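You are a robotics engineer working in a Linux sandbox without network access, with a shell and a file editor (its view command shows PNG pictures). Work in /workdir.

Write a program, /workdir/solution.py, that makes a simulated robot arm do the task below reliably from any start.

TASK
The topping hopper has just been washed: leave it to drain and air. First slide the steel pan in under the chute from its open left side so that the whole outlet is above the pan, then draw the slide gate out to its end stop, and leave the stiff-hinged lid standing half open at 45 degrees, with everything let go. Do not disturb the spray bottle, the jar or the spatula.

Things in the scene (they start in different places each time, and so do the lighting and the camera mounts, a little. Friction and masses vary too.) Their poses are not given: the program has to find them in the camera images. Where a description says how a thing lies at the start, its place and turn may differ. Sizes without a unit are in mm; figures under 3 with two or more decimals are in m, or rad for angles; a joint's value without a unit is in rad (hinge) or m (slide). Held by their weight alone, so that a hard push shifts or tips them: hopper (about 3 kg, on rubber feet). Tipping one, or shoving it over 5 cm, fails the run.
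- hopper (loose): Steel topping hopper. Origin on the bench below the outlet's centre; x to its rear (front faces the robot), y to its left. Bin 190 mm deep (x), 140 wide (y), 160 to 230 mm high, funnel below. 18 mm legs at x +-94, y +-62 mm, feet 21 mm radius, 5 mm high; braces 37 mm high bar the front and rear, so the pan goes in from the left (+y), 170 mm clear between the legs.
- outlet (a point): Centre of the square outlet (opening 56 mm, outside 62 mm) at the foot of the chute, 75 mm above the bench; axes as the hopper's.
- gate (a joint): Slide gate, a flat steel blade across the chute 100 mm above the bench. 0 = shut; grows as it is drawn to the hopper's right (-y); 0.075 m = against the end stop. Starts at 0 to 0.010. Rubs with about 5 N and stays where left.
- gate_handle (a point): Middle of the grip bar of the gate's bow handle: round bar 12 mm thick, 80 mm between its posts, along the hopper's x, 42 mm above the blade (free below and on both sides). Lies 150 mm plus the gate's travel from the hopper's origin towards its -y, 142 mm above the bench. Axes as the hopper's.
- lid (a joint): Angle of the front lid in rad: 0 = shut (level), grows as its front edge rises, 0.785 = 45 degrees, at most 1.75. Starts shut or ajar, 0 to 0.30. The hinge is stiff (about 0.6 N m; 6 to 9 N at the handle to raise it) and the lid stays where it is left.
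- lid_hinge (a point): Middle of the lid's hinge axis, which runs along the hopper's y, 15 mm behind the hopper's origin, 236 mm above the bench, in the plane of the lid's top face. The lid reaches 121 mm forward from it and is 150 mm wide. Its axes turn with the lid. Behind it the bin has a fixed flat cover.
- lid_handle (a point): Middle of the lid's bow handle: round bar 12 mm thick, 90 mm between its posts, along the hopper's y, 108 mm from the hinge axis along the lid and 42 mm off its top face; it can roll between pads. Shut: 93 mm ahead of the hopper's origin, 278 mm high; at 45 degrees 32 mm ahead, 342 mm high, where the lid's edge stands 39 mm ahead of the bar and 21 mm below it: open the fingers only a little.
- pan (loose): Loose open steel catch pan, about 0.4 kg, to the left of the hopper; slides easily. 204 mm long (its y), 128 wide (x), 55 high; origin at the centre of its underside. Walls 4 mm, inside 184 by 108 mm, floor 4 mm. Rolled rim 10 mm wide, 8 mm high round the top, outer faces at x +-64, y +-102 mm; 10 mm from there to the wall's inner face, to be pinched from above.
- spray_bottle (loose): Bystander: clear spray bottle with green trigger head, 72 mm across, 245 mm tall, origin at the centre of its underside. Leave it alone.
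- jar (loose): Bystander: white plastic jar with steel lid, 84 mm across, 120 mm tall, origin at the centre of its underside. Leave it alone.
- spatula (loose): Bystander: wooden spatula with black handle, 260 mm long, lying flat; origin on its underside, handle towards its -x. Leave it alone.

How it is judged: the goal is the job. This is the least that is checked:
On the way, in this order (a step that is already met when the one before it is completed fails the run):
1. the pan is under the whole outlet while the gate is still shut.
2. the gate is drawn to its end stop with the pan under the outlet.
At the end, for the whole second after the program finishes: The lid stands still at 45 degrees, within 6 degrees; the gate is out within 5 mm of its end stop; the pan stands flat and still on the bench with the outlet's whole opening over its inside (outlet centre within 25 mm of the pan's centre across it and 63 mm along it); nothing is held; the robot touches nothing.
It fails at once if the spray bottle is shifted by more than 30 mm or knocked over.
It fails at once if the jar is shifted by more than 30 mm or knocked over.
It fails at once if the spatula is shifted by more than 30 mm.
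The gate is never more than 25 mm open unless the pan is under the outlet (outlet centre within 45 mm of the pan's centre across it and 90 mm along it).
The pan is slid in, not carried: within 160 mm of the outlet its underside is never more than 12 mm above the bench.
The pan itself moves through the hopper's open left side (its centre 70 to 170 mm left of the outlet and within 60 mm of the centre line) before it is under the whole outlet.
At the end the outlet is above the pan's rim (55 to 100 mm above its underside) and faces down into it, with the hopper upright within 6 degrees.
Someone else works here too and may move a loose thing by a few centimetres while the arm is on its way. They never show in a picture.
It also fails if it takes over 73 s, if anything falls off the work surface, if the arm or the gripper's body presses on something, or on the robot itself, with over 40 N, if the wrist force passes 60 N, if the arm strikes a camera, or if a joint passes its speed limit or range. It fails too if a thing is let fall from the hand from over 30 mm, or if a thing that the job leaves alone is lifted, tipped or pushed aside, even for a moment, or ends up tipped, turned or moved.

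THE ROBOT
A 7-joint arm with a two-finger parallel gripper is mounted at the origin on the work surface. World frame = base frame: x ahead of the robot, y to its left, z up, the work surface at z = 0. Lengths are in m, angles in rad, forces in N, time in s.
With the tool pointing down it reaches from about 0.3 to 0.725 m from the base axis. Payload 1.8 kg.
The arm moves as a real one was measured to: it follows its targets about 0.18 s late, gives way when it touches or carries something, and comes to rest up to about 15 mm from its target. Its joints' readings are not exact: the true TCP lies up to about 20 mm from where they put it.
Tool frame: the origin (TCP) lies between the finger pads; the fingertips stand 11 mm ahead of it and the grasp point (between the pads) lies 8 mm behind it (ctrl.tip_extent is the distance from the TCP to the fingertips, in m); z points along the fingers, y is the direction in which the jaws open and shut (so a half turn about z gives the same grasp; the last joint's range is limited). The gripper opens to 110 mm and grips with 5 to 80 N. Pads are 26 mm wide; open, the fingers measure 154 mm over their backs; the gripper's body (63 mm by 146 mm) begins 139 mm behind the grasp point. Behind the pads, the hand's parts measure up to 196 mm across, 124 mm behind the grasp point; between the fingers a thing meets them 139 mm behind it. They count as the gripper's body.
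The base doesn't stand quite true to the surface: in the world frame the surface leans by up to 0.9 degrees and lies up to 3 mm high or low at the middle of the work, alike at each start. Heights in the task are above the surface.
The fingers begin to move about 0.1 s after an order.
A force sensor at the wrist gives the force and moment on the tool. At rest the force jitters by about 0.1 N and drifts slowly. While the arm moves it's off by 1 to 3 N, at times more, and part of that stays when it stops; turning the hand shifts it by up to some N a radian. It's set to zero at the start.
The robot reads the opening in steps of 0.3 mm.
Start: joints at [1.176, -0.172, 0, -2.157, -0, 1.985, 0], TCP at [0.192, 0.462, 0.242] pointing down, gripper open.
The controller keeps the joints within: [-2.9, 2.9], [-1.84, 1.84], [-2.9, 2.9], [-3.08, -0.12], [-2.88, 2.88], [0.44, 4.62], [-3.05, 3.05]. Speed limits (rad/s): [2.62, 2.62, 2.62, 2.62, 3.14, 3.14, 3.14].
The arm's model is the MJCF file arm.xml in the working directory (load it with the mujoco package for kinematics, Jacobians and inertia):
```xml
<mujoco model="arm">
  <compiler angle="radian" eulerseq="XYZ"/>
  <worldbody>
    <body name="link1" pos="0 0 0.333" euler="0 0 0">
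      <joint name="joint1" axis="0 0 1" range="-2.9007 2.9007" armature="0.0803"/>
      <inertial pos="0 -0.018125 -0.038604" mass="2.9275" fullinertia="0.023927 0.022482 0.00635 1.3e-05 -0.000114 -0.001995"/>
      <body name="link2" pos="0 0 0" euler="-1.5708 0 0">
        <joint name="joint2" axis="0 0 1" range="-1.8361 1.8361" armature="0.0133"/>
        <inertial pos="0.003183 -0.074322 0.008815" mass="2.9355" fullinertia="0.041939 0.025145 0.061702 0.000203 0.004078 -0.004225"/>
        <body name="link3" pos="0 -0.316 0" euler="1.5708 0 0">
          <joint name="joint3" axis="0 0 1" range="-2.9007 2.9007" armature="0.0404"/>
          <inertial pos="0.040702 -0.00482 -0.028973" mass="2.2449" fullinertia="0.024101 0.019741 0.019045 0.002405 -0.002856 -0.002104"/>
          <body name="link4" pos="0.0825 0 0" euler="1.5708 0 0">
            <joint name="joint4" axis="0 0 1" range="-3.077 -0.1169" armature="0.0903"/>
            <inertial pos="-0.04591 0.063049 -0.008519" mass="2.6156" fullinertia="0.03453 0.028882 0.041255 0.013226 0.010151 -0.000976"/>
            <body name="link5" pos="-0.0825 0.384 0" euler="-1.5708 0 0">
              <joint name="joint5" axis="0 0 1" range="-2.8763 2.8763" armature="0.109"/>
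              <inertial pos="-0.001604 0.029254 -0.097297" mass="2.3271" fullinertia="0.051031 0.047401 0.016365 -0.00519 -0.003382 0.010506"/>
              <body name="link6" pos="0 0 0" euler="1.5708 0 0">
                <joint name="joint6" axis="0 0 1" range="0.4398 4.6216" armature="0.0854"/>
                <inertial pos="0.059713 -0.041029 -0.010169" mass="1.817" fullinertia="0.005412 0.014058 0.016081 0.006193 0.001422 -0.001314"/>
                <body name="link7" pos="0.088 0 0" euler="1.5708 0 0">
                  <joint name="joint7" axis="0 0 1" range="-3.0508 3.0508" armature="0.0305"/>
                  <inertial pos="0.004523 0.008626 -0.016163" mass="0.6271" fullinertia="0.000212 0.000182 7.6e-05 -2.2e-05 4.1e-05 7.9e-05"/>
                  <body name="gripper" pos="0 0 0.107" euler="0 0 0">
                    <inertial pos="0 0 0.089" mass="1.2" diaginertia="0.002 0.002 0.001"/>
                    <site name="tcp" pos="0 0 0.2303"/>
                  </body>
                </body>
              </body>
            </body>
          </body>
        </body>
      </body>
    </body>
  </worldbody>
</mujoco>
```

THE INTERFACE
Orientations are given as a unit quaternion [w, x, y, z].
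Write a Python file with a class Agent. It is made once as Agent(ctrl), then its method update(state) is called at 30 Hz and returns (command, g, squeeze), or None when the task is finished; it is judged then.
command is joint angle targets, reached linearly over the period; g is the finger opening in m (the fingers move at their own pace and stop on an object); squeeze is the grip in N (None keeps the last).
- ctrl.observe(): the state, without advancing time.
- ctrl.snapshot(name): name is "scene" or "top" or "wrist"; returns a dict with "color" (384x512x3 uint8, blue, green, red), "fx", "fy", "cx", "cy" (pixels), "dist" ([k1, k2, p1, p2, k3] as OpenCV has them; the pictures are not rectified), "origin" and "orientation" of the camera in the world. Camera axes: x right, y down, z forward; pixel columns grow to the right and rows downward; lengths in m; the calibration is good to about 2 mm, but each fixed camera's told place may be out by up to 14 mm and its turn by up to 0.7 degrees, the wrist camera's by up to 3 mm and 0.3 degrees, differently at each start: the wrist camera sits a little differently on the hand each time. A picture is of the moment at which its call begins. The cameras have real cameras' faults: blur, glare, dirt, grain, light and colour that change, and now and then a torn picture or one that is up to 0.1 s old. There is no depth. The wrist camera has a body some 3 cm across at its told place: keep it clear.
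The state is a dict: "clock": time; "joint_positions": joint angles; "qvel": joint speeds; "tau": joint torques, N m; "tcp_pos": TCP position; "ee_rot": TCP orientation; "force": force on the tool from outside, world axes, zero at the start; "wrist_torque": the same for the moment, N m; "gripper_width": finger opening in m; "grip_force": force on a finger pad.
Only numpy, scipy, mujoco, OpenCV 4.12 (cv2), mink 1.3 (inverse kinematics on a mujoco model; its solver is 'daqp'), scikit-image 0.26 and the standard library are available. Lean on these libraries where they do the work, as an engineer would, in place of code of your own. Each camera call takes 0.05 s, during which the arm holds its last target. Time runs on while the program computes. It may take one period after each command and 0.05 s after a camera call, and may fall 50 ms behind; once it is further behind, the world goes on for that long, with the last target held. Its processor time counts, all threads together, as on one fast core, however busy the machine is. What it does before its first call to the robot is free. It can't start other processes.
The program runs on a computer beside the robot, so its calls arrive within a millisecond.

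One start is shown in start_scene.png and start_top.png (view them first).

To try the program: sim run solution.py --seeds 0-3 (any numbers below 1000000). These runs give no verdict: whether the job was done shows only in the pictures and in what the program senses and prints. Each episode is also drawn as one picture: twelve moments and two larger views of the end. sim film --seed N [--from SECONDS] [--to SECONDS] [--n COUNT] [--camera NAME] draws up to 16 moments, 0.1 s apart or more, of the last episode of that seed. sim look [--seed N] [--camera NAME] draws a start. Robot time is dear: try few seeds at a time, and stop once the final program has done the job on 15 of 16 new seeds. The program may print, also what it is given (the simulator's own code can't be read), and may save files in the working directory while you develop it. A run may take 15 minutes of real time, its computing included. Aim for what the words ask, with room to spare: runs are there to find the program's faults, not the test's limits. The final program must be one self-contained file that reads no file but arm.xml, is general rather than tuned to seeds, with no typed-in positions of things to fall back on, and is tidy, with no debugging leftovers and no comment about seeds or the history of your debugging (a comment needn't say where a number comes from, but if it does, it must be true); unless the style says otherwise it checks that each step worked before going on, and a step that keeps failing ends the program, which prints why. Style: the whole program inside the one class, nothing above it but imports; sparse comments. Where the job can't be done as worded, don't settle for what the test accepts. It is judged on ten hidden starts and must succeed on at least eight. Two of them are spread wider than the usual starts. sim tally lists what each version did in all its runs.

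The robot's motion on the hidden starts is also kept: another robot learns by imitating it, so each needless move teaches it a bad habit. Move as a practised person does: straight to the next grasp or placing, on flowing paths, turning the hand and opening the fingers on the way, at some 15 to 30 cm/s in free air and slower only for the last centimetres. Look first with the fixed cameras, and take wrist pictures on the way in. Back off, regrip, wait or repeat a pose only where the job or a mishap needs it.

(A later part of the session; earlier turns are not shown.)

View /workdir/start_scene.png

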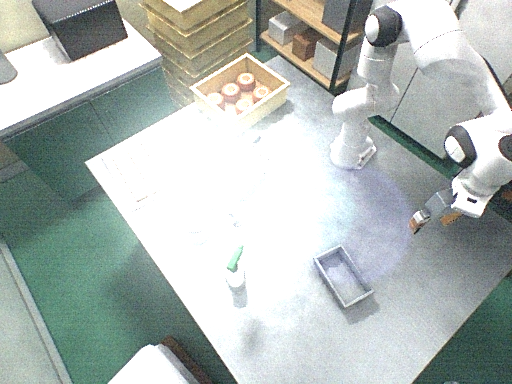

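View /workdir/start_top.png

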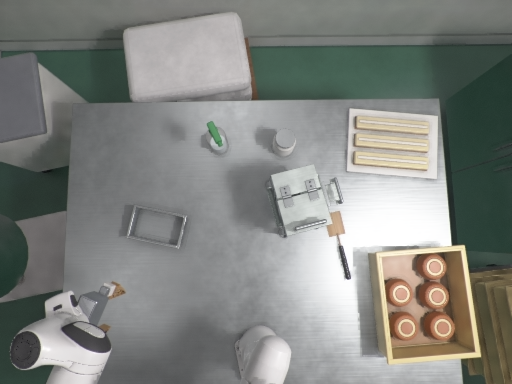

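```bash
cd /workdir/dev; cat > t2.py <<'E'
from tv import *
from skimage.graph import MCP
from scipy import ndimage as ni
out=pickle.load(open('../data/poses.pkl','rb'))
ims=[]
for s in (1,11,53,28):
  for cam in('top','scene'):
    sh=load(f'cap_{s}')[cam][0];u,v=proj(sh,out[s][0][:3]+[0.03,.08,.1])[0].astype(int)
    ims.append(cv2.resize(sh['color'][v-60:v+60,u-70:u+70],None,fx=3.5,fy=3.5,interpolation=cv2.INTER_CUBIC))
cv2.imwrite('../pics/z.png',np.vstack([np.hstack(ims[i::2]) for i in (0,1)]))
xs=np.arange(-520,260,4.);ys=np.arange(0,540,4.);ts=np.radians(np.arange(-80,91,2.))
X,Y,T=np.meshgrid(xs,ys,ts,indexing='ij');c,sn=np.cos(T).astype('f4'),np.sin(T).astype('f4');X=X.astype('f4');Y=Y.astype('f4')
def sd(o,r):
    dx,dy=o[0]-X,o[1]-Y;a=abs(dx*c+dy*sn)-64;b=abs(-dx*sn+dy*c)-102
    return np.hypot(np.maximum(a,0),np.maximum(b,0))+np.minimum(np.maximum(a,b),0)-r
base=np.min([sd((x,y),15) for x in(-94,94) for y in(-62,62)]+[sd((x,y),5) for x in(-94,94) for y in(-30,0,30)],0)
for s,(h,p,j,b) in out.items():
    f=lambda p:R.from_euler('z',-h[5]).apply(np.r_[p[:2]-h[:2],0])[:2]*1000
    cl=np.min([base,sd(f(j),42),sd(f(b.mean(0)),36)],0)
    th=(p[5]-h[5]+np.pi/2)%np.pi-np.pi/2
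    i0=(abs(xs-f(p)[0]).argmin(),abs(ys-f(p)[1]).argmin(),abs(ts-th).argmin());i1=(130,5,40)
    best=None
    for m in(14,11,8,5,2,0):
        l=ni.label(cl>m,np.ones((3,3,3)))[0]
        if l[i0] and l[i0]==l[i1]: best=m;break
    if best!=14: print(s,best,f(j).round(),f(b.mean(0)).round(),cl[i0])
P=np.array([np.r_[o[0][[0,1,5]],o[1][[0,1]],(o[1][5]+1.57)%3.14-1.57] for o in out.values()]);print(P.min(0),P.max(0))
E
python t2.py
```

View /workdir/pics/z.png

```text
1 None [ 201. -147.] [ 34. 190.] 66.90647888183594
7 8 [239.   1.] [ 60. 245.] 158.3924908482847
10 0 [ 40. 225.] [-41. 407.] 189.65415029763196
11 None [ 15. 160.] [-128.  371.] 272.95745905213727
13 8 [213.   5.] [ 27. 307.] 193.68177018102347
19 0 [205.  41.] [  0. 264.] 144.25922610058012
23 11 [ 121. -204.] [ 89. 239.] 69.58395078375976
24 11 [118. 154.] [ 23. 316.] 74.91311281784363
28 None [ 161. -173.] [ 38. 193.] 157.5144805908203
33 5 [186.  -1.] [ 90. 155.] 35.09636688232422
40 11 [182.   8.] [ 78. 256.] 147.04334730767977
53 None [201.  57.] [ 23. 161.] 128.8736382213435
57 5 [172. 118.] [-20. 285.] 200.49614245438792
59 2 [ 184. -153.] [ 64. 182.] 103.27096557617188
[ 0.487 -0.23  -0.62   0.361  0.138 -0.362] [0.691 0.083 0.556 0.634 0.43  0.344]
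```

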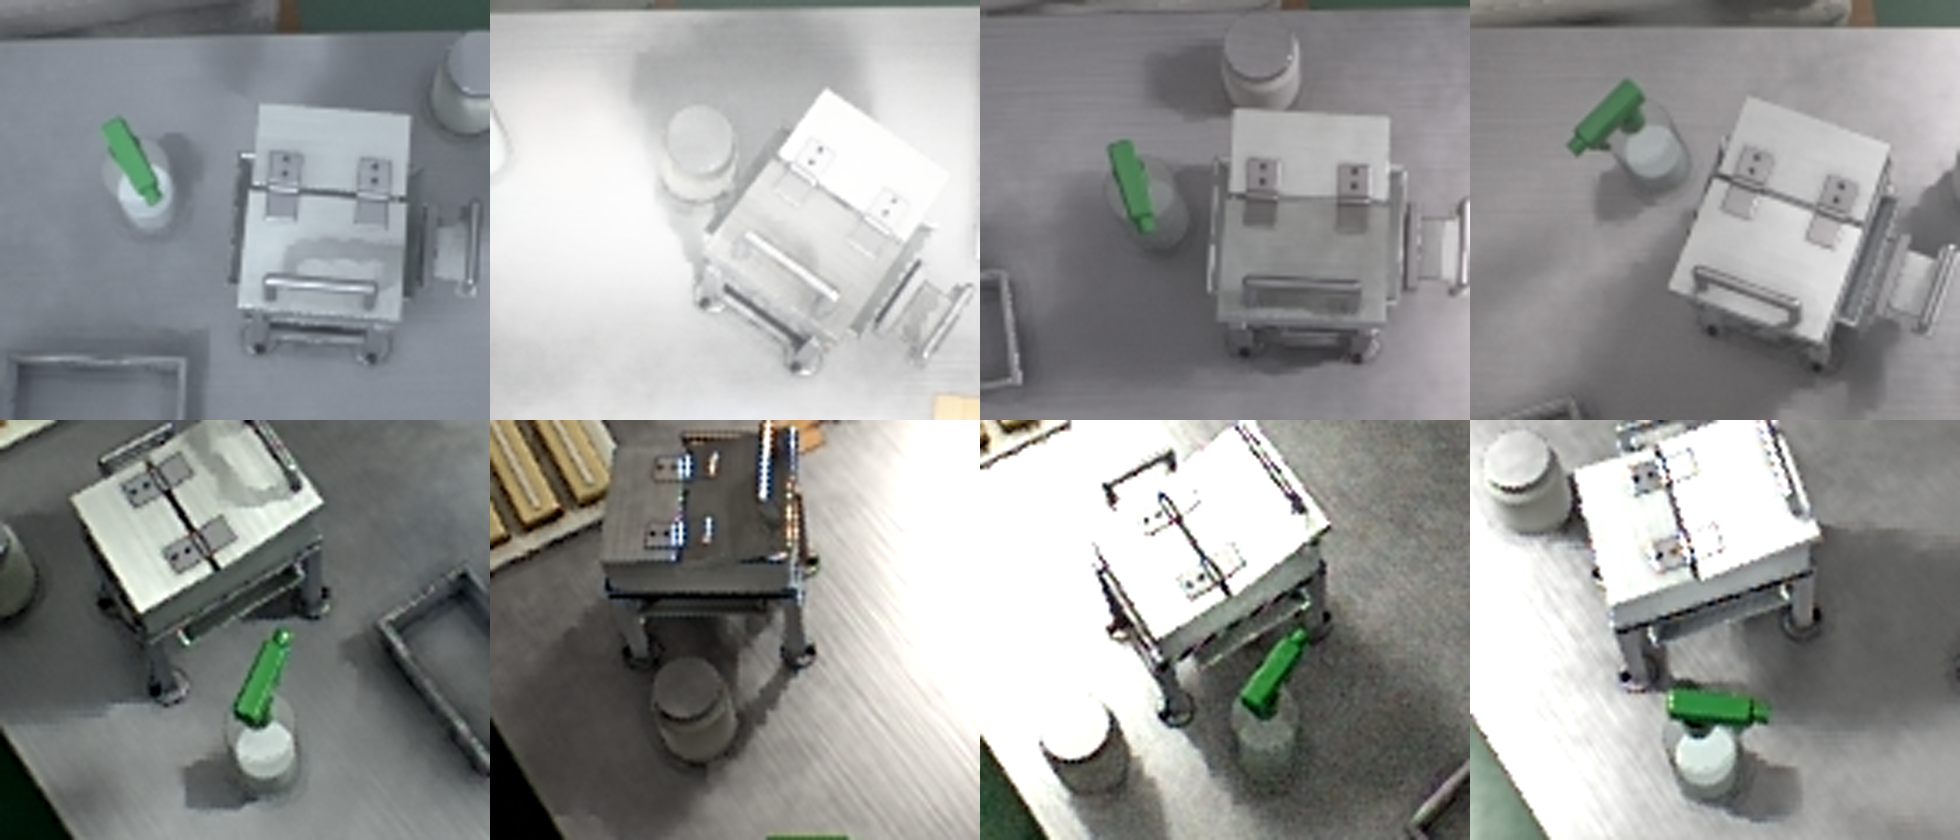

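```bash
cd /workdir; cat > solution.py <<'E'
from types import SimpleNamespace

import cv2
import mink
import mujoco
import numpy as np
from numpy.lib.stride_tricks import sliding_window_view
from scipy.interpolate import BSpline
from scipy.optimize import least_squares
from scipy.spatial.transform import Rotation


class Agent:
    """Slides the pan under the hopper, draws the gate and props the lid at 45 degrees.

    A pose is [x, y, z, lean about x, lean about y, yaw]; a thing's pose adds [lid angle, gate travel].
    The hand's pose is that of its grasp point, with no lean when it points straight down.
    Things are found by fitting wireframes to the edges in the pictures. The fixed cameras give the
    layout; the wrist camera places each grasp, which cancels the error of the joint readings.
    """

    PERIOD, CAMERA_PAUSE, DELAY = 1 / 30, 0.05, 0.067
    BODY, LID, GATE = 0, 1, 2
    FIXED = ("top", "scene")
    HINGE = np.array([0.015, 0, 0.236])
    LID_BAR, GATE_BAR = np.array([-0.093, 0, 0.278]), np.array([0, -0.150, 0.142])
    RIM = np.array([-0.059, 0.068, 0.049])
    GATE_STOP, LID_GOAL = 0.075, np.pi / 4
    GRASP = np.array([0, 0, -0.008])
    DOWN = Rotation.from_rotvec([np.pi, 0, 0])
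    FIXED_SPREAD = np.array([0.1, 0.1, 0.004, 0.004, 0.004, 0.5, 0.15, 0.005])
    WRIST_SPREAD = np.array([0.05, 0.05, 0.015, 0.012, 0.012, 0.2, 0.15, 0.005])

    # The arm behaves like springs and dampers in its joints and at its flange, with dry friction.
    JOINT_SPRING, FLANGE_SPRING = np.diag([40, 30, 50, 25, 35, 25, 10]), np.diag([400] * 3 + [15] * 3)
    JOINT_DAMPER, FLANGE_DAMPER = np.diag([5, 6, 6, 5.5, 3.3, 2.2, 1.1]), np.diag([37] * 3 + [2] * 3)
    FRICTION = np.array([0.5, 0.9, 0.6, 0.95, 0.85, 0.38, 0.42])

    def __init__(self, ctrl):
        self.ctrl = ctrl
        cv2.setNumThreads(1)
        self.model = mujoco.MjModel.from_xml_path("arm.xml")
        self.data = mujoco.MjData(self.model)
        self.ik = mink.Configuration(self.model)
        self.ik_hand = mink.FrameTask("tcp", "site", position_cost=1.0, orientation_cost=0.3, lm_damping=1.0)
        self.ik_elbow = mink.PostureTask(self.model, cost=[0, 0, 0.004, 0, 0.0015, 0, 0])
        self.ik_elbow.set_target(np.zeros(7))
        self.ik_limits = [mink.ConfigurationLimit(self.model, min_distance_from_limits=0.08)]
        self.shapes = {"hopper": self.hopper_shape(), "pan": self.pan_shape(), "jar": self.jar_shape()}
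        self.maps = {}
        self.opening, self.squeeze = 0.11, 20.0
        self.job = self.run()

    def update(self, state):
        self.state = state
        try:
            return next(self.job), self.opening, self.squeeze
        except StopIteration:
            print("Done: pan under the outlet, gate drawn, lid at 45 degrees.")
        except RuntimeError as reason:
            print(f"Stopped: {reason}")
        return None

    # ---------------------------------------------------------------- the job

    def run(self):
        self.relax()
        self.tare()
        yield from self.attempt(self.look_around)
        yield from self.attempt(self.place_pan)
        yield from self.attempt(self.draw_gate)
        yield from self.attempt(self.raise_lid)

    def attempt(self, step, tries=3):
        for left in reversed(range(tries)):
            try:
                return (yield from step())
            except RuntimeError as reason:
                print(f"{step.__name__}: {reason}")
                yield from self.back_off()
                if not left:
                    raise RuntimeError(f"{step.__name__} failed {tries} times: {reason}")

    def back_off(self):
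        if self.opening < 0.02:
            yield from self.let_go()
        self.relax()
        if self.opening < 0.1:
            self.set_anchor(np.zeros(6))
            yield from self.follow(self.curve([self.here(), self.withdrawn(self.here(), 0.1)]), limit=45)
        yield from self.hold(0.2)

    def look_around(self):
        """Lays out the scene in the frame of one fixed camera, and shifts the other to agree on the hopper."""
        self.camera_shift = {name: np.zeros(3) for name in self.FIXED}
        shots = [self.picture(name) for name in self.FIXED]
        guesses = self.varied(np.zeros(8), x=(0.47, 0.69), y=(-0.25, -0.03, 0.19), yaw=np.arange(-1, 1, 0.1), lid=(0.15,))
        fits = self.locate(shots, "hopper", guesses, 0.12, 0.045)
        good = [(shot, fit) for shot, fit in zip(shots, fits) if fit.match > 0.26]
        if not good:
            raise RuntimeError("the hopper was not seen")
        self.hopper = self.agreed(fits)
        for shot, fit in good:
            self.hide(shot, "hopper", fit.pose)
            self.camera_shift[shot.name][:2] = (self.hopper - fit.pose)[:2]
            shot.origin += self.camera_shift[shot.name]
        shots = [shot for shot, _ in good]
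        self.cameras = [shot.name for shot in shots]
        guesses = self.varied(np.zeros(8), x=(0.3, 0.5, 0.7), y=(0.15, 0.35, 0.55),
                              yaw=self.hopper[5] / 2 + np.arange(-1.55, 1.6, 0.1))
        self.pan = self.agreed(self.locate(shots, "pan", guesses, 0.11, 0.01))
        if self.pan is None:
            raise RuntimeError("the pan was not seen")
        for shot in shots:
            self.hide(shot, "pan", self.pan)
        guesses = self.varied(np.zeros(8), x=np.arange(0.4, 0.91, 0.1), y=np.arange(-0.3, 0.51, 0.1))
        self.jar = self.agreed(self.locate(shots, "jar", guesses, 0.055, 0.008), 0.22)
        self.bottle = self.find_bottle(shots)
        if self.bottle is None:
            raise RuntimeError("the spray bottle was not seen")
        self.bias = np.zeros(8)
        self.relax()
        yield from ()

    def look_again(self):
        """Catches whatever has been moved since the first look."""
        shots = [self.picture(name) for name in self.cameras]
        for thing in ("hopper", "jar"):
            known = getattr(self, thing)
            if known is not None:
                pose = self.agreed([self.settle(shot, thing, known, 0.06) for shot in shots])
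                if pose is not None and np.linalg.norm((pose - known)[:2]) > 0.006:
                    setattr(self, thing, pose)
        self.bottle = self.find_bottle(shots) or self.bottle

    def place_pan(self):
        route, clearance = self.plan_route(self.pan, 0.02)
        places = [self.compose(self.hopper, pose) for pose in route[::8]]
        tilt = self.reachable(np.radians(np.arange(24, 7, -2)), lambda t: [
            self.compose(place, np.r_[self.RIM, -t, 0, np.pi / 2]) for place in places])
        grip = np.array([0, 0, 0, -tilt, 0, np.pi / 2])
        # The less the hand leans away, the sooner it meets the funnel's lip.
        depth = max(0.02, 0.130 - 0.112 * np.tan(tilt) - self.RIM[1])

        self.opening = 0.046
        self.set_anchor(self.handle(self.pan + self.bias, self.BODY, self.RIM))
        way = [self.here(), *(self.withdrawn(grip, d) for d in (0.19, 0.1, 0.05, 0))]
        seen = yield from self.approach(way, "pan", self.pan + self.bias, self.BODY, self.RIM)
        if np.linalg.norm((seen - self.pan)[:2]) < 0.1:
            pass
        yield from self.grasp(0.010, 25, self.look_again)
        self.bias[:3] = (seen - self.pan)[:3]
        yield from self.slide_pan(np.r_[self.RIM, grip[3:]], seen, depth)
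        yield from self.let_go()

    def slide_pan(self, grip, seen, depth):
        def held_pan():
            return np.r_[self.compose(self.hand(), self.inverse(grip)), 0, 0]

        def hopper_frame():
            return np.r_[(self.hopper + self.bias)[:2], seen[2:5], self.hopper[5]]

        def watch(remaining):
            if self.state["gripper_width"] < 0.006:
                raise RuntimeError("the pan slipped from the fingers")
            if remaining > 0.06 and self.picture_due(0.3):
                self.cameras.reverse()
                shot = self.picture(self.cameras[0])
                expected = (held_pan() - self.bias) * [1, 1, 0, 0, 0, 1, 0, 0]
                fit = self.settle(shot, "pan", expected, 0.012)
                self.note("slide", shot, "pan", fit, fit.pose - expected)
                if fit.match > 0.28 and fit.view > 0.2:
                    self.bias[:2] -= 0.35 * np.clip((fit.pose - expected)[:2], -0.008, 0.008)
                    self.goal = hopper_frame()

        route, clearance = self.plan_route(held_pan() - self.bias, depth)
        self.note("route", clearance, depth, grip)
        self.set_anchor(hopper_frame())
        path = np.array([self.compose(pose, grip) for pose in route])
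        path += np.linspace(1, 0, len(path))[:, None] ** 2 * (self.here() - path[0])
        self.soften(np.diag([0, 0, 1.0]), np.array([0, 0, 4.0]))
        yield from self.follow(path, speed=0.17, watch=watch, limit=18)
        yield from self.hold(0.15)
        offset = self.compose(self.inverse(self.anchor), held_pan()[:6])
        self.note("pan end", offset)
        if abs(offset[0]) > 0.015 or abs(offset[1]) > 0.055:
            raise RuntimeError("the pan did not get under the outlet")

    def draw_gate(self):
        hopper = self.hopper + self.bias
        bar = self.handle(hopper, self.GATE, self.GATE_BAR)
        lean = self.reachable(np.radians(np.arange(5, 41, 5)), lambda a: [
            self.compose(bar, np.array([0, -self.GATE_STOP, 0, 0.3, -a, 0]))])
        grip = self.as_pose(np.zeros(3), Rotation.from_euler("yx", [-lean, 0.3]))
        self.set_anchor(bar)
        start = self.here()
        way = [start]
        if start[1] > 0.1:
            way += [self.withdrawn(start, 0.06), self.withdrawn(start, 0.11) - [0.04, 0, 0, 0, 0, 0],
                    np.r_[-0.14, 0.29, 0.2, start[3:]], np.r_[-0.09, 0.16, 0.25, (start[3:] + grip[3:]) / 2]]
        way += [self.withdrawn(grip, d) for d in (0.24, 0.11, 0.05, 0)]
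        self.opening = 0.044
        self.hopper_near = yield from self.approach(way, "hopper", hopper, self.GATE, self.GATE_BAR, blind=0.3)
        yield from self.grasp(0.012, 30)

        start, origin = self.here(), self.hand()[:3]
        axes = self.turn(self.anchor).as_matrix()
        out, expected = -axes[:, 1], self.GATE_STOP - self.hopper_near[7]
        rubbing = []

        def at_stop(_):
            travel, pull = (self.hand()[:3] - origin) @ out, -self.force() @ out
            self.note("gate", travel, pull)
            if travel < expected - 0.01:
                rubbing.extend([pull] * int(travel > 0.01))
                return False
            return pull > np.median(rubbing or [5]) + 3.5

        self.soften(np.eye(3) - np.outer(out, out), np.zeros(3))
        self.push = 4 * out
        path = self.curve([start, start - [0, expected + 0.02, 0, 0, 0, 0]])
        stopped = yield from self.follow(path, speed=0.1, creep=0.02, creep_from=0.028, watch=at_stop, limit=18)
        travel = (self.hand()[:3] - origin) @ out
        self.note("gate end", travel, expected, stopped)
        self.hopper_near[7] = min(self.hopper_near[7] + travel, self.GATE_STOP)
        self.hopper[7] = self.hopper_near[7]
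        if not stopped or self.state["gripper_width"] < 0.008:
            raise RuntimeError("the gate did not reach its end stop")
        yield from self.let_go()

    def raise_lid(self):
        hopper = self.hopper_near

        def hand_at(pose, angle, lean):
            bar = self.handle(np.r_[pose[:6], angle, 0], self.LID, self.LID_BAR)
            return self.compose(bar, np.array([0, 0, 0, 0, angle - lean, -np.pi / 2]))

        # The hand turns with the lid: a bar rolling between the pads would add to the pull that tips the hopper.
        lean = self.reachable(np.radians([25, 30, 20, 35, 15, 40, 45]), lambda a: [
            hand_at(hopper, angle, a) for angle in (hopper[6], self.LID_GOAL)])
        grip = np.array([0, 0, 0, 0, hopper[6] - lean, -np.pi / 2])
        self.set_anchor(self.handle(hopper, self.LID, self.LID_BAR))
        start = self.here()
        way = [start]
        if start[1] < -0.1:
            way += [self.withdrawn(start, 0.07), np.r_[0.03, -0.24, 0.08, 0.7 * start[3:] + 0.3 * grip[3:]]]
        way += [self.withdrawn(grip, d) for d in (0.14, 0.08, 0.04, 0)]
        self.opening = 0.04
        hopper = self.hopper_near = yield from self.approach(way, "hopper", hopper, self.LID, self.LID_BAR, blind=0.12)
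        yield from self.grasp(0.012, 30)

        axes = self.turn(hopper).as_matrix()
        hinge = hopper[:3] + axes @ self.HINGE

        def follow_arc(_):
            radial = self.hand()[:3] - hinge
            forward = np.cross(axes[:, 1], radial / np.linalg.norm(radial))
            self.soft = np.eye(3) - np.outer(forward, forward)
            self.push = sense * 4 * forward
            self.note("lid", self.force() @ forward, self.force())

        for _ in range(3):
            self.set_anchor(np.r_[hinge, hopper[3:6]])
            start, swing = self.here(), self.LID_GOAL - hopper[6]
            sense = np.sign(swing)
            self.soften(np.zeros((3, 3)), np.zeros(3))
            path = np.array([self.compose(np.array([0, 0, 0, 0, a, 0]), start) for a in np.linspace(0, swing, 30)])
            yield from self.follow(path, speed=0.13, creep=0.03, watch=follow_arc, limit=20)
            yield from self.hold(0.15)
            self.relax()
            hopper[6] = self.LID_GOAL
            hopper = self.hopper_near = yield from self.measure_lid(hopper)
            if abs(hopper[6] - self.LID_GOAL) < 0.04:
                break
        self.opening = 0.034
        yield from self.let_go(0.034)
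        self.set_anchor(np.zeros(6))
        yield from self.follow(self.curve([self.here(), self.withdrawn(self.here(), 0.06)]), creep=0.15)
        hopper = self.hopper_near = yield from self.measure_lid(hopper)
        if abs(hopper[6] - self.LID_GOAL) > 0.08:
            raise RuntimeError(f"the lid stands at {np.degrees(hopper[6]):.0f} degrees")

    def measure_lid(self, hopper):
        for _ in range(3):
            yield from self.hold(0.1)
            fit = self.sight("hopper", hopper, 0.015)
            if fit is not None:
                return fit
        raise RuntimeError("the lid's angle could not be seen")

    # ---------------------------------------------------------------- grasping

    def handle(self, pose, part, point):
        """A frame at a point of a thing's part, with the axes of the thing's body."""
        axes, origin = self.part_frames(pose)[part]
        return np.r_[origin + axes @ point, pose[3:6]]

    def approach(self, way, thing, pose, part, point, blind=0.0):
        """Goes along the way to a grasp while the wrist camera corrects it; returns the thing's pose as last seen."""
        path, standoff = self.curve(way), 0.032
        total = self.lengths(path)[-1]
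        track = SimpleNamespace(pose=pose, last=None, sure=False)

        def gap(a, b):
            return np.linalg.norm((self.handle(a, part, point) - self.handle(b, part, point))[:3])

        def watch(remaining):
            if standoff - 0.002 < remaining < min(total - blind * (total > 0.4), 0.4) and self.picture_due(0.2):
                seen = self.sight(thing, track.pose, 0.06)
                if seen is not None:
                    track.sure = track.last is not None and min(gap(seen, track.last), gap(seen, track.pose)) < 0.005
                    if track.sure or track.last is None or gap(seen, track.last) < 0.012:
                        track.pose = seen
                        self.goal = self.handle(seen, part, point)
                    track.last = seen

        def ready():
            return track.sure and np.linalg.norm((self.goal - self.anchor)[:3]) < 0.005

        self.tare()
        yield from self.follow(path, watch=watch, ready=ready, standoff=standoff)
        return track.pose

    def grasp(self, thickness, squeeze, meanwhile=None):
        yield from self.hold(0.05)
        self.tare()
        self.opening, self.squeeze = 0.0, squeeze
        yield from self.hold(0.1)
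        if meanwhile:
            meanwhile()
        deadline = self.state["clock"] + 1.2
        while self.state["grip_force"] < 0.6 * squeeze and self.state["clock"] < deadline:
            yield self.command()
        self.note("grasp", self.state["gripper_width"], self.force(), self.hand() - self.target)
        if abs(self.state["gripper_width"] - thickness) > 0.005:
            raise RuntimeError(f"the grasp missed (fingers {1000 * self.state['gripper_width']:.0f} mm apart)")

    def let_go(self, opening=0.04):
        self.relax()
        self.opening = opening
        deadline = self.state["clock"] + 1
        while self.state["gripper_width"] < 0.024 and self.state["clock"] < deadline:
            yield self.command()

    def reachable(self, options, hands):
        """The first option whose hand poses all leave the elbow comfortably bent, or else the least strained."""
        def strain(pose):
            axis = self.turn(pose).apply([0, 0, 1])
            wrist = pose[:3] + 0.329 * axis - [0, 0, 0.333]
            inward = np.cross(axis, np.cross(axis, wrist * [1, 1, 0]))
            span = np.linalg.norm(wrist + 0.088 * inward / np.linalg.norm(inward))
            return max(span - 0.69, 0.28 - span, 0)
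        return min(options, key=lambda option: max(map(strain, hands(option))))

    # ---------------------------------------------------------------- the pan's route

    def plan_route(self, pan, depth):
        """Pan poses in the hopper's frame that end depth short of the outlet, and the least room left beyond the margins."""
        into_hopper = self.inverse(self.hopper[:6])

        def local(point):
            return self.compose(into_hopper, np.r_[point[:2], 0, 0, 0, 0])[:2]

        # Discs: x, y, radius, margin. The pan meets the low ones, the hand and its camera the tall ones.
        low = [(x, y, 0.015 if abs(y) > 0.05 else 0.008, 0.002) for x in (-0.094, 0.094) for y in (-0.062, -0.02, 0.02, 0.062)]
        low += [(*local(self.bottle.base), 0.036, 0.010)]
        low += [(*local(self.jar), 0.042, 0.008)] if self.jar is not None else []
        tall = [(*local(point), 0.016, 0.010) for point in self.bottle.head] + [(*local(self.bottle.base), 0.03, 0.010)]
        bodies = [(np.array(low), (0, 0), (0.064, 0.102)), (np.array(tall), (-0.059, 0.14), (0.075, 0.055)),
                  (np.array(tall), (-0.045, 0.2), (0.03, 0.03))]

        def room(poses):
            cos, sin = np.cos(poses[..., 2:]), np.sin(poses[..., 2:])
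            gaps = []
            for discs, centre, half in bodies:
                dx, dy = discs[:, 0] - poses[..., :1], discs[:, 1] - poses[..., 1:2]
                a, b = abs(dx * cos + dy * sin - centre[0]) - half[0], abs(dy * cos - dx * sin - centre[1]) - half[1]
                gap = np.hypot(np.maximum(a, 0), np.maximum(b, 0)) + np.minimum(np.maximum(a, b), 0)
                gaps.append(gap - discs[:, 2] - discs[:, 3])
            return np.concatenate(gaps, -1)

        start = self.compose(into_hopper, pan[:6])[[0, 1, 5]]
        end = np.array([0, depth, 0])
        count, scale = 10, np.array([1, 1, 0.12])
        basis = self.curve(np.eye(count), 48)
        wanted = np.r_[np.full(8, 0.011), np.full(room(end).size - 8, 0.025)]

        def knots(free):
            inner = free.reshape(len(free), -1, 3) / scale
            return np.concatenate([np.tile(start, (len(free), 1, 1)), inner, np.tile(end, (len(free), 1, 1))], 1)

        def costs(free):
            points = knots(free)
            gaps = room(basis @ points)
            crowding = np.maximum(1 - gaps / wanted, 0) ** 2 * 0.02
            steps = np.diff(points * scale, axis=1)
            return np.hstack([c.reshape(len(free), -1) for c in (crowding, 0.15 * steps, 0.5 * np.diff(steps, axis=1))])

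        def slopes(free):
            values = costs(np.vstack([free, free + 1e-6 * np.eye(len(free))]))
            return (values[1:] - values[0]).T / 1e-6

        doorway = np.array([np.clip(start[0], -0.05, 0.02), 0.18, np.clip(-3 * start[0], 0, 0.5)])
        first = np.vstack([np.linspace(start, doorway, 6), np.linspace(doorway, end, 5)[1:]])[1:-1] * scale
        free = least_squares(lambda f: costs(f[None])[0], first.ravel(), slopes, method="lm", max_nfev=25, ftol=1e-3).x
        flat = self.curve(knots(free[None])[0], 80)
        route = np.zeros((len(flat), 6))
        route[:, [0, 1, 5]] = flat
        gaps = room(flat)
        return route, (gaps - np.minimum(gaps[0], 0)).min()

    # ---------------------------------------------------------------- motion

    @staticmethod
    def turn(pose):
        return Rotation.from_rotvec([pose[3], pose[4], 0]) * Rotation.from_rotvec([0, 0, pose[5]])

    @staticmethod
    def as_pose(position, turn):
        _, _, z, w = turn.as_quat(canonical=True)
        yaw = 2 * np.arctan2(z, w)
        return np.r_[position, (turn * Rotation.from_rotvec([0, 0, -yaw])).as_rotvec()[:2], yaw]

    def compose(self, frame, pose):
        turn = self.turn(frame)
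        return self.as_pose(frame[:3] + turn.apply(pose[:3]), turn * self.turn(pose))

    def inverse(self, pose):
        turn = self.turn(pose).inv()
        return self.as_pose(-turn.apply(pose[:3]), turn)

    def withdrawn(self, pose, distance):
        return np.r_[pose[:3] + self.turn(pose).apply([0, 0, distance]), pose[3:]]

    def tool(self):
        return self.state["tcp_pos"], Rotation.from_quat(self.state["ee_rot"], scalar_first=True)

    def hand(self):
        position, turn = self.tool()
        return self.as_pose(position + turn.apply(self.GRASP), turn * self.DOWN)

    def here(self):
        return self.compose(self.inverse(self.anchor), self.target)

    def force(self):
        return self.state["force"] - self.force_zero

    def tare(self):
        self.force_zero = np.array(self.state["force"])

    def set_anchor(self, pose):
        """Paths are given in the anchor's frame, which glides to self.goal whenever a picture moves that."""
        self.anchor, self.goal, self.anchor_rate = np.array(pose[:6]), np.array(pose[:6]), np.zeros(6)

    def soften(self, directions, force):
        """Along these directions the hand gives way until it feels this force."""
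        self.soft, self.wanted_force = directions, force

    def relax(self):
        """Takes the hand's present place as its target, so that it stops pressing."""
        joints = np.array(self.state["joint_positions"])
        self.target = self.hand()
        self.ik.update(joints)
        self.history = [(self.state["clock"], joints)]
        self.speeds, self.trim, self.drive = np.zeros(7), np.zeros(7), np.zeros(7)
        self.give, self.push = np.zeros(3), np.zeros(3)
        self.soften(np.zeros((3, 3)), np.zeros(3))
        self.next_picture = 0

    @staticmethod
    def curve(points, samples=120):
        degree = min(3, len(points) - 1)
        knots = np.r_[[0] * degree, np.linspace(0, 1, len(points) - degree + 1), [1] * degree]
        return BSpline(knots, np.array(points), degree)(np.linspace(0, 1, samples))

    @staticmethod
    def lengths(path):
        return np.r_[0, np.cumsum(np.linalg.norm(np.diff(path, axis=0) * [1, 1, 1, 0.15, 0.15, 0.15], axis=1))]

    def picture_due(self, interval):
        if self.state["clock"] < self.next_picture:
            return False
        self.next_picture = self.state["clock"] + interval + self.CAMERA_PAUSE
        return True

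    def step_time(self):
        return min(self.state["clock"] + self.PERIOD - self.history[-1][0], 0.12)

    def follow(self, path, speed=0.3, creep=0.05, creep_from=0.0, watch=None, ready=None, standoff=0.0, limit=20):
        """Runs along a path, slowing to creep near its end. Ends early, with True, when watch says so."""
        lengths = self.lengths(path)
        done = pace = waited = 0.0
        while done < lengths[-1]:
            remaining = lengths[-1] - done
            if watch and watch(remaining):
                return True
            if np.linalg.norm(self.force()) > limit:
                raise RuntimeError("the hand met unexpected resistance")
            dt = self.step_time()
            free = remaining
            if ready and remaining > standoff - 0.002 and not ready():
                free = max(remaining - standoff, 0)
                waited += dt * (free < 0.002)
                if waited > 2:
                    raise RuntimeError("the wrist camera did not find the place to grasp")
            allowed = min(speed, creep + 2.5 * max(remaining - creep_from, 0), np.sqrt(1.0 * free))
            pace = np.clip(allowed, pace - 1.5 * dt, pace + 0.8 * dt)
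            done += pace * dt
            self.anchor_rate += (49 * (self.goal - self.anchor) - 14 * self.anchor_rate) * dt / (1 + 14 * dt)
            self.anchor += self.anchor_rate * dt
            self.target = self.compose(self.anchor, np.array([np.interp(done, lengths, column) for column in path.T]))
            yield self.command()
        return False

    def hold(self, seconds):
        end = self.state["clock"] + seconds
        while self.state["clock"] < end:
            yield self.command()

    def command(self):
        """Joint targets that make the soft, lagging arm follow self.target."""
        now, joints, dt = self.state["clock"], self.state["joint_positions"], self.step_time()
        self.give += self.soft @ (self.force() - self.wanted_force) * 0.004 * dt
        turn = self.turn(self.target) * self.DOWN
        self.ik_hand.set_target(mink.SE3.from_rotation_and_translation(
            mink.SO3(turn.as_quat(scalar_first=True)), self.target[:3] + self.give - turn.apply(self.GRASP)))
        for _ in range(3):
            rate = mink.solve_ik(self.ik, [self.ik_hand, self.ik_elbow], 1.0, "daqp", 3e-4, limits=self.ik_limits)
            self.ik.integrate_inplace(rate, 1.0)
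        speeds = (self.ik.q - self.history[-1][1]) / dt
        speeds /= max(1, np.abs(speeds).max() / 1.9)
        wanted = self.history[-1][1] + speeds * dt
        self.ik.update(wanted)
        self.history = self.history[-8:] + [(now + self.PERIOD, wanted)]

        self.data.qpos[:] = joints
        mujoco.mj_forward(self.model, self.data)
        flange, tip, inertial = np.zeros((6, 7)), np.zeros((6, 7)), np.zeros(7)
        mujoco.mj_jacBody(self.model, self.data, flange[:3], flange[3:], self.model.body("gripper").id)
        mujoco.mj_jacSite(self.model, self.data, tip[:3], tip[3:], self.model.site("tcp").id)
        mujoco.mj_mulM(self.model, self.data, inertial, (speeds - self.speeds) / dt)
        self.speeds = speeds
        spring = self.JOINT_SPRING + flange.T @ self.FLANGE_SPRING @ flange
        damper = self.JOINT_DAMPER + flange.T @ self.FLANGE_DAMPER @ flange

        times, past = zip(*self.history)
        error = np.array([np.interp(now - self.DELAY, times, column) for column in np.array(past).T]) - joints
        error -= np.linalg.pinv(tip, 0.02)[:, :3] @ self.soft @ tip[:3] @ error
        self.trim = np.clip(self.trim + 2.0 * error * dt, -0.05, 0.05)
        torque = (0.7 * inertial + damper @ speeds + self.FRICTION * np.tanh((speeds + 2 * error) / 0.025)
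                  + tip[:3].T @ (self.push - self.wanted_force))
        self.drive += 0.7 * (np.linalg.solve(spring, torque) + 0.5 * error - self.drive)
        return np.clip(wanted + self.drive + self.trim, *(self.model.jnt_range + [0.02, -0.02]).T)

    def note(self, *a):
        pass

E
python - <<'E'
v=open('/workdir/dev/vis.py').read()
v=v[v.index('    # ---------------------------------------------------------------- shapes'):v.index('    def find_bottle')]
v=v.replace('''    @staticmethod
    def turn(pose):
        return Rotation.from_rotvec([pose[3], pose[4], 0]) * Rotation.from_rotvec([0, 0, pose[5]])

''','')
v=v.replace('''        raw = self.ctrl.snapshot(name)
''','''        raw = self.ctrl.snapshot(name)
''').replace('''SimpleNamespace(color=color, origin=np.array(raw["origin"]), close=name == "wrist",''','''SimpleNamespace(name=name, color=color, close=name == "wrist",
                               origin=np.array(raw["origin"]) + self.camera_shift.get(name, 0),''')
v=v.replace('''        return shot

    @staticmethod
    def gradients''','''        self.state = self.ctrl.observe()
        return shot

    @staticmethod
    def gradients''')
v=v.replace('''    def settle(self, shot, shape, pose, reach):
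        """The best fit in a fixed camera's picture within reach of a pose."""
''','''    def settle(self, shot, thing, pose, reach):
        """The best fit in a fixed camera's picture within reach of a pose."""
        shape = self.shapes[thing]
''').replace('def locate(self, shots, shape,','def locate(self, shots, thing,').replace('self.search(shot, shape, guesses, reach):','self.search(shot, self.shapes[thing], guesses, reach):').replace('self.settle(shot, shape, pose, slack)','self.settle(shot, thing, pose, slack)').replace('def hide(self, shot, shape, pose)','def hide(self, shot, thing, pose)').replace('cv2.convexHull(self.outline(shot, shape, pose)','cv2.convexHull(self.outline(shot, self.shapes[thing], pose)')
v+='''    @staticmethod
    def agreed(fits, least=0.26):
        """The mean of the good fits that lie with the best one, standing level on the bench; None if there is none."""
        best = max(fits, key=lambda fit: fit.match).pose
        good = [fit.pose for fit in fits if fit.match > least and np.linalg.norm((fit.pose - best)[:2]) < 0.05]
        return np.mean(good, 0) * [1, 1, 0, 0, 0, 1, 1, 1] if good else None

    def sight(self, thing, pose, reach):
        """The thing's pose in a new wrist picture, or None."""
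        shot, shape = self.picture("wrist"), self.shapes[thing]
        steps = {"yaw": np.arange(-3, 4) * 0.07} if thing == "pan" else {"yaw": (0, -0.06, 0.06), "lid": (0, -0.12, 0.12)}
        guesses = self.varied(pose, z=(0, -0.014, 0.014), **steps)
        prior = pose * [1, 1, 1, 0.5, 0.5, 1, 1, 1]
        fits = [self.refine(shot, shape, guess, prior, self.WRIST_SPREAD)
                for guess in [pose] + self.search(shot, shape, guesses, reach)[:3]]
        best = max(fits, key=lambda fit: fit.total)
        self.note("sight", shot, thing, best, best.pose - pose)
        return best.pose if best.match > 0.25 and best.view > 0.2 else None

    def find_bottle(self, shots):
        """The spray bottle's base and points along its green head, or None."""
        for shot in sorted(shots, key=lambda s: self.FIXED.index(s.name)):
            blue, green, red = cv2.split(cv2.blur(shot.color, (3, 3)).astype(np.float32))
            lead = green - np.maximum(red, blue)
            _, labels, stats, centres = cv2.connectedComponentsWithStats((lead > 12 + 0.04 * green).astype(np.uint8))
            places = {i: self.on_level(shot, centres[i], 0.23) for i in np.flatnonzero((stats[:, 4] > 100) & (stats[:, 4] < 900))}
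            blobs = [labels == i for i, (x, y, _) in places.items() if 0.3 < x < 0.9 and abs(y) < 0.55]
            blob = max(blobs, key=lambda b: lead[b].sum(), default=None)
            if blob is None or not shot.clear[blob].all():
                continue
            blob &= lead > 0.5 * np.percentile(lead[blob], 80)
            points = np.array([self.on_level(shot, pixel, 0.23)[:2] for pixel in np.argwhere(blob)[:, ::-1]])
            centre = points.mean(0)
            along = np.linalg.svd(points - centre, full_matrices=False)[2][0]
            extent = (points - centre) @ along
            head = centre + np.linspace(extent.min() + 0.01, extent.max() - 0.01, 4)[:, None] * along
            return SimpleNamespace(base=centre, head=head)
        return None
'''
open('/workdir/solution.py','a').write(v)
E
cat > dev/mk.py <<'E'
# builds dev/dbg.py: the solution plus logging
s=open('/workdir/solution.py').read().replace('class Agent:','class Base:')
s+='''

import pickle,time,os,copy
np.set_printoptions(precision=4,suppress=True,linewidth=200)
class Agent(Base):
    def __init__(s,c):
        super().__init__(c); s.log=[]; s.notes=[]; s.raws=[]
    def update(s,st):
        t=time.process_time(); r=super().update(st)
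        if r is None or st['clock']>71:
            fin={n:s.ctrl.snapshot(n) for n in('top','scene','wrist')}
            f=f'/workdir/data/tmp_{time.time_ns()}_{os.getpid()}.pkl'
            pickle.dump(dict(log=s.log,notes=s.notes,fin=fin),open(f,'wb'));print('FILE',f);return None
        s.log.append(dict(st=st,cmd=r[0],target=s.target.copy(),hand=s.hand(),give=s.give.copy(),open=r[1],cpu=time.process_time()-t,now=s.state['clock'],q=s.history[-1][1]))
        return r
    def note(s,*a):
        a=[SimpleNamespace(**{k:v for k,v in vars(x).items() if k not in('gradient','strength','layers')}) if isinstance(x,SimpleNamespace) else x for x in a]
        s.notes.append((s.state['clock'],copy.deepcopy(a)))
'''
open('/workdir/dev/dbg.py','w').write(s)
E
cat > dev/rep.py <<'E'
import sys;sys.path.insert(0,'/workdir')
from u import *
import os;os.chdir('/workdir')
from solution import Agent
np.set_printoptions(precision=1,suppress=True,linewidth=200)
a=Agent(None)
def draw(shot,thing,p):
    im=shot.color.copy(); im[shot.clear==0]//=2
    for q in a.outline(shot,a.shapes[thing],p)[1]: cv2.circle(im,tuple(q.round().astype(int).clip(-999,999).tolist()),1 if shot.close else 0,(0,0,255),-1)
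    if not shot.close:
        u,v=a.project(shot,p[:3])[0].astype(int); im=cv2.resize(np.pad(im,((99,99),(99,99),(0,0)))[v+99-48:v+99+48,u+99-64:u+99+64],(512,384),interpolation=cv2.INTER_CUBIC)
    return im
if __name__=='__main__':
  d=load('run_'+sys.argv[1]);ims=[];k=0
  for t,n in d['notes']:
    if n[0] in('sight','slide'):
        print('%.2f'%t,n[0],n[1].name,n[2],'m%.2f v%.2f'%(n[3].match,n[3].view),n[3].pose*1e3,n[4]*1e3)
        im=draw(n[1],n[2],n[3].pose);cv2.putText(im,'%.1f'%t,(5,25),0,.8,(0,255,255),2);ims.append(im)
    elif n[0] in('gate','lid'):
        k+=1
        if k%4==0: print('%.2f'%t,n[0],*[np.round(x,3) for x in n[1:]])
    else: print('%.2f'%t,n[0],*[np.round(x,4).tolist() for x in n[1:]])
  ims+=[x['color'] for x in d['fin'].values()]
  ims+=[ims[0]*0]*(-len(ims)%6)
  cv2.imwrite('pics/z.png',cv2.resize(np.vstack([np.hstack(ims[i:i+6]) for i in range(0,len(ims),6)]),None,fx=.65,fy=.65,interpolation=cv2.INTER_AREA))
  if len(sys.argv)>2:
    L=d['log'];T=np.array([l['now'] for l in L]);TG=np.array([l['target']+np.r_[l['give'],0,0,0] for l in L])
    for i in range(1,len(L),int(sys.argv[2])):
        l=L[i];e=l['hand']-np.array([np.interp(l['now']-.1,T,c) for c in TG.T])
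        print('%.2f'%l['now'],l['hand'][:3]*1e3,'err',e*1e3,'v %.0f'%(np.linalg.norm(l['hand'][:3]-L[i-1]['hand'][:3])/(l['now']-L[i-1]['now'])*1e3),'F',l['st']['force'],'give',l['give']*1e3,'w %.1f'%(l['st']['gripper_width']*1e3))
E
cat > dev/tp.py <<'E'
from rep import *
import time
class C:
    def snapshot(s,n): return s.d[n][0]
    def observe(s): return s.d['st']
a.ctrl=C();ims=[]
for s in range(60):
    a.ctrl.d=load(f'cap_{s}');a.state=a.ctrl.d['st'];list(a.look_around());t=time.process_time()
    r,c=a.plan_route(a.pan,.02);t=time.process_time()-t
    places=[a.compose(a.hopper,p) for p in r[::8]]
    tilt=a.reachable(np.radians(np.arange(24,7,-2)),lambda t:[a.compose(p,np.r_[a.RIM,-t,0,np.pi/2]) for p in places])
    print(s,'%.1f'%(c*1e3),'%.2f'%t,round(np.degrees(tilt)),end=' | ')
    im=np.full((320,320,3),255,np.uint8);px=lambda p:(int(250-p[1]*400),int(130-p[0]*400));ih=a.inverse(a.hopper[:6]);loc=lambda p:a.compose(ih,np.r_[p[:2],0,0,0,0])
    for p in r[::7].tolist()+[r[-1]]: cv2.polylines(im,[np.array([px(a.compose(np.array(p),np.array([x,y,0,0,0,0.]))) for x,y in((.064,.102),(-.064,.102),(-.064,-.102),(.064,-.102))])],True,(200,120,0))
    for x in(-.094,.094):
        for y in(-.062,.062):cv2.circle(im,px((x,y)),6,0,-1)
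    cv2.circle(im,px(loc(a.jar)),17,(0,0,255),1);cv2.circle(im,px(loc(a.bottle.base)),14,(0,160,0),1)
    for h in a.bottle.head: cv2.circle(im,px(loc(h)),6,(0,160,0),-1)
    cv2.putText(im,f'{s} {c*1e3:.0f}',(5,20),0,.6,0,2)
    if c<.009: ims.append(im)
ims+=[ims[0]*0]*(-len(ims)%6)
cv2.imwrite('pics/z.png',np.vstack([np.hstack(ims[i:i+6]) for i in range(0,len(ims),6)]))
E
cd dev; OMP_NUM_THREADS=1 python tp.py
```

View /workdir/pics/z.png

```text
0 9.2 0.01 24 | 1 -36.7 0.03 24 | 2 9.2 0.01 22 | 3 8.2 0.01 24 | 4 9.8 0.01 22 | 5 8.6 0.01 16 | 6 10.2 0.01 24 | 7 4.6 0.02 24 | 8 9.0 0.01 24 | 9 9.6 0.01 24 | 10 -8.1 0.02 24 | 11 -48.1 0.02 24 | 12 9.5 0.01 24 | 13 5.5 0.01 14 | 14 5.9 0.01 24 | 15 9.1 0.01 24 | 16 9.7 0.01 24 | 17 9.4 0.01 24 | 18 10.7 0.01 24 | 19 -35.5 0.02 24 | 20 10.6 0.01 24 | 21 9.1 0.01 24 | 22 9.8 0.01 24 | 23 8.3 0.01 20 | 24 6.1 0.01 24 | 25 10.2 0.01 24 | 26 9.5 0.01 24 | 27 9.9 0.01 24 | 28 -31.2 0.03 24 | 29 9.1 0.01 24 | 30 8.9 0.01 24 | 31 9.0 0.01 24 | 32 9.8 0.01 24 | 33 -7.9 0.02 24 | 34 9.1 0.01 24 | 35 9.2 0.01 24 | 36 10.3 0.01 24 | 37 8.4 0.01 24 | 38 9.4 0.01 24 | 39 10.3 0.00 24 | 40 7.6 0.01 24 | 41 9.2 0.01 24 | 42 9.7 0.01 24 | 43 9.9 0.01 24 | 44 9.7 0.01 24 | 45 9.0 0.01 24 | 46 9.2 0.01 24 | 47 9.3 0.01 24 | 48 8.8 0.01 24 | 49 8.8 0.01 24 | 50 8.6 0.01 24 | 51 9.3 0.01 24 | 52 9.5 0.01 24 | 53 -52.8 0.02 20 | 54 9.6 0.01 24 | 55 8.5 0.01 24 | 56 9.2 0.01 24 | 57 -24.6 0.03 24 | 58 8.8 0.01 24 | 59 -10.8 0.03 24 |
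```

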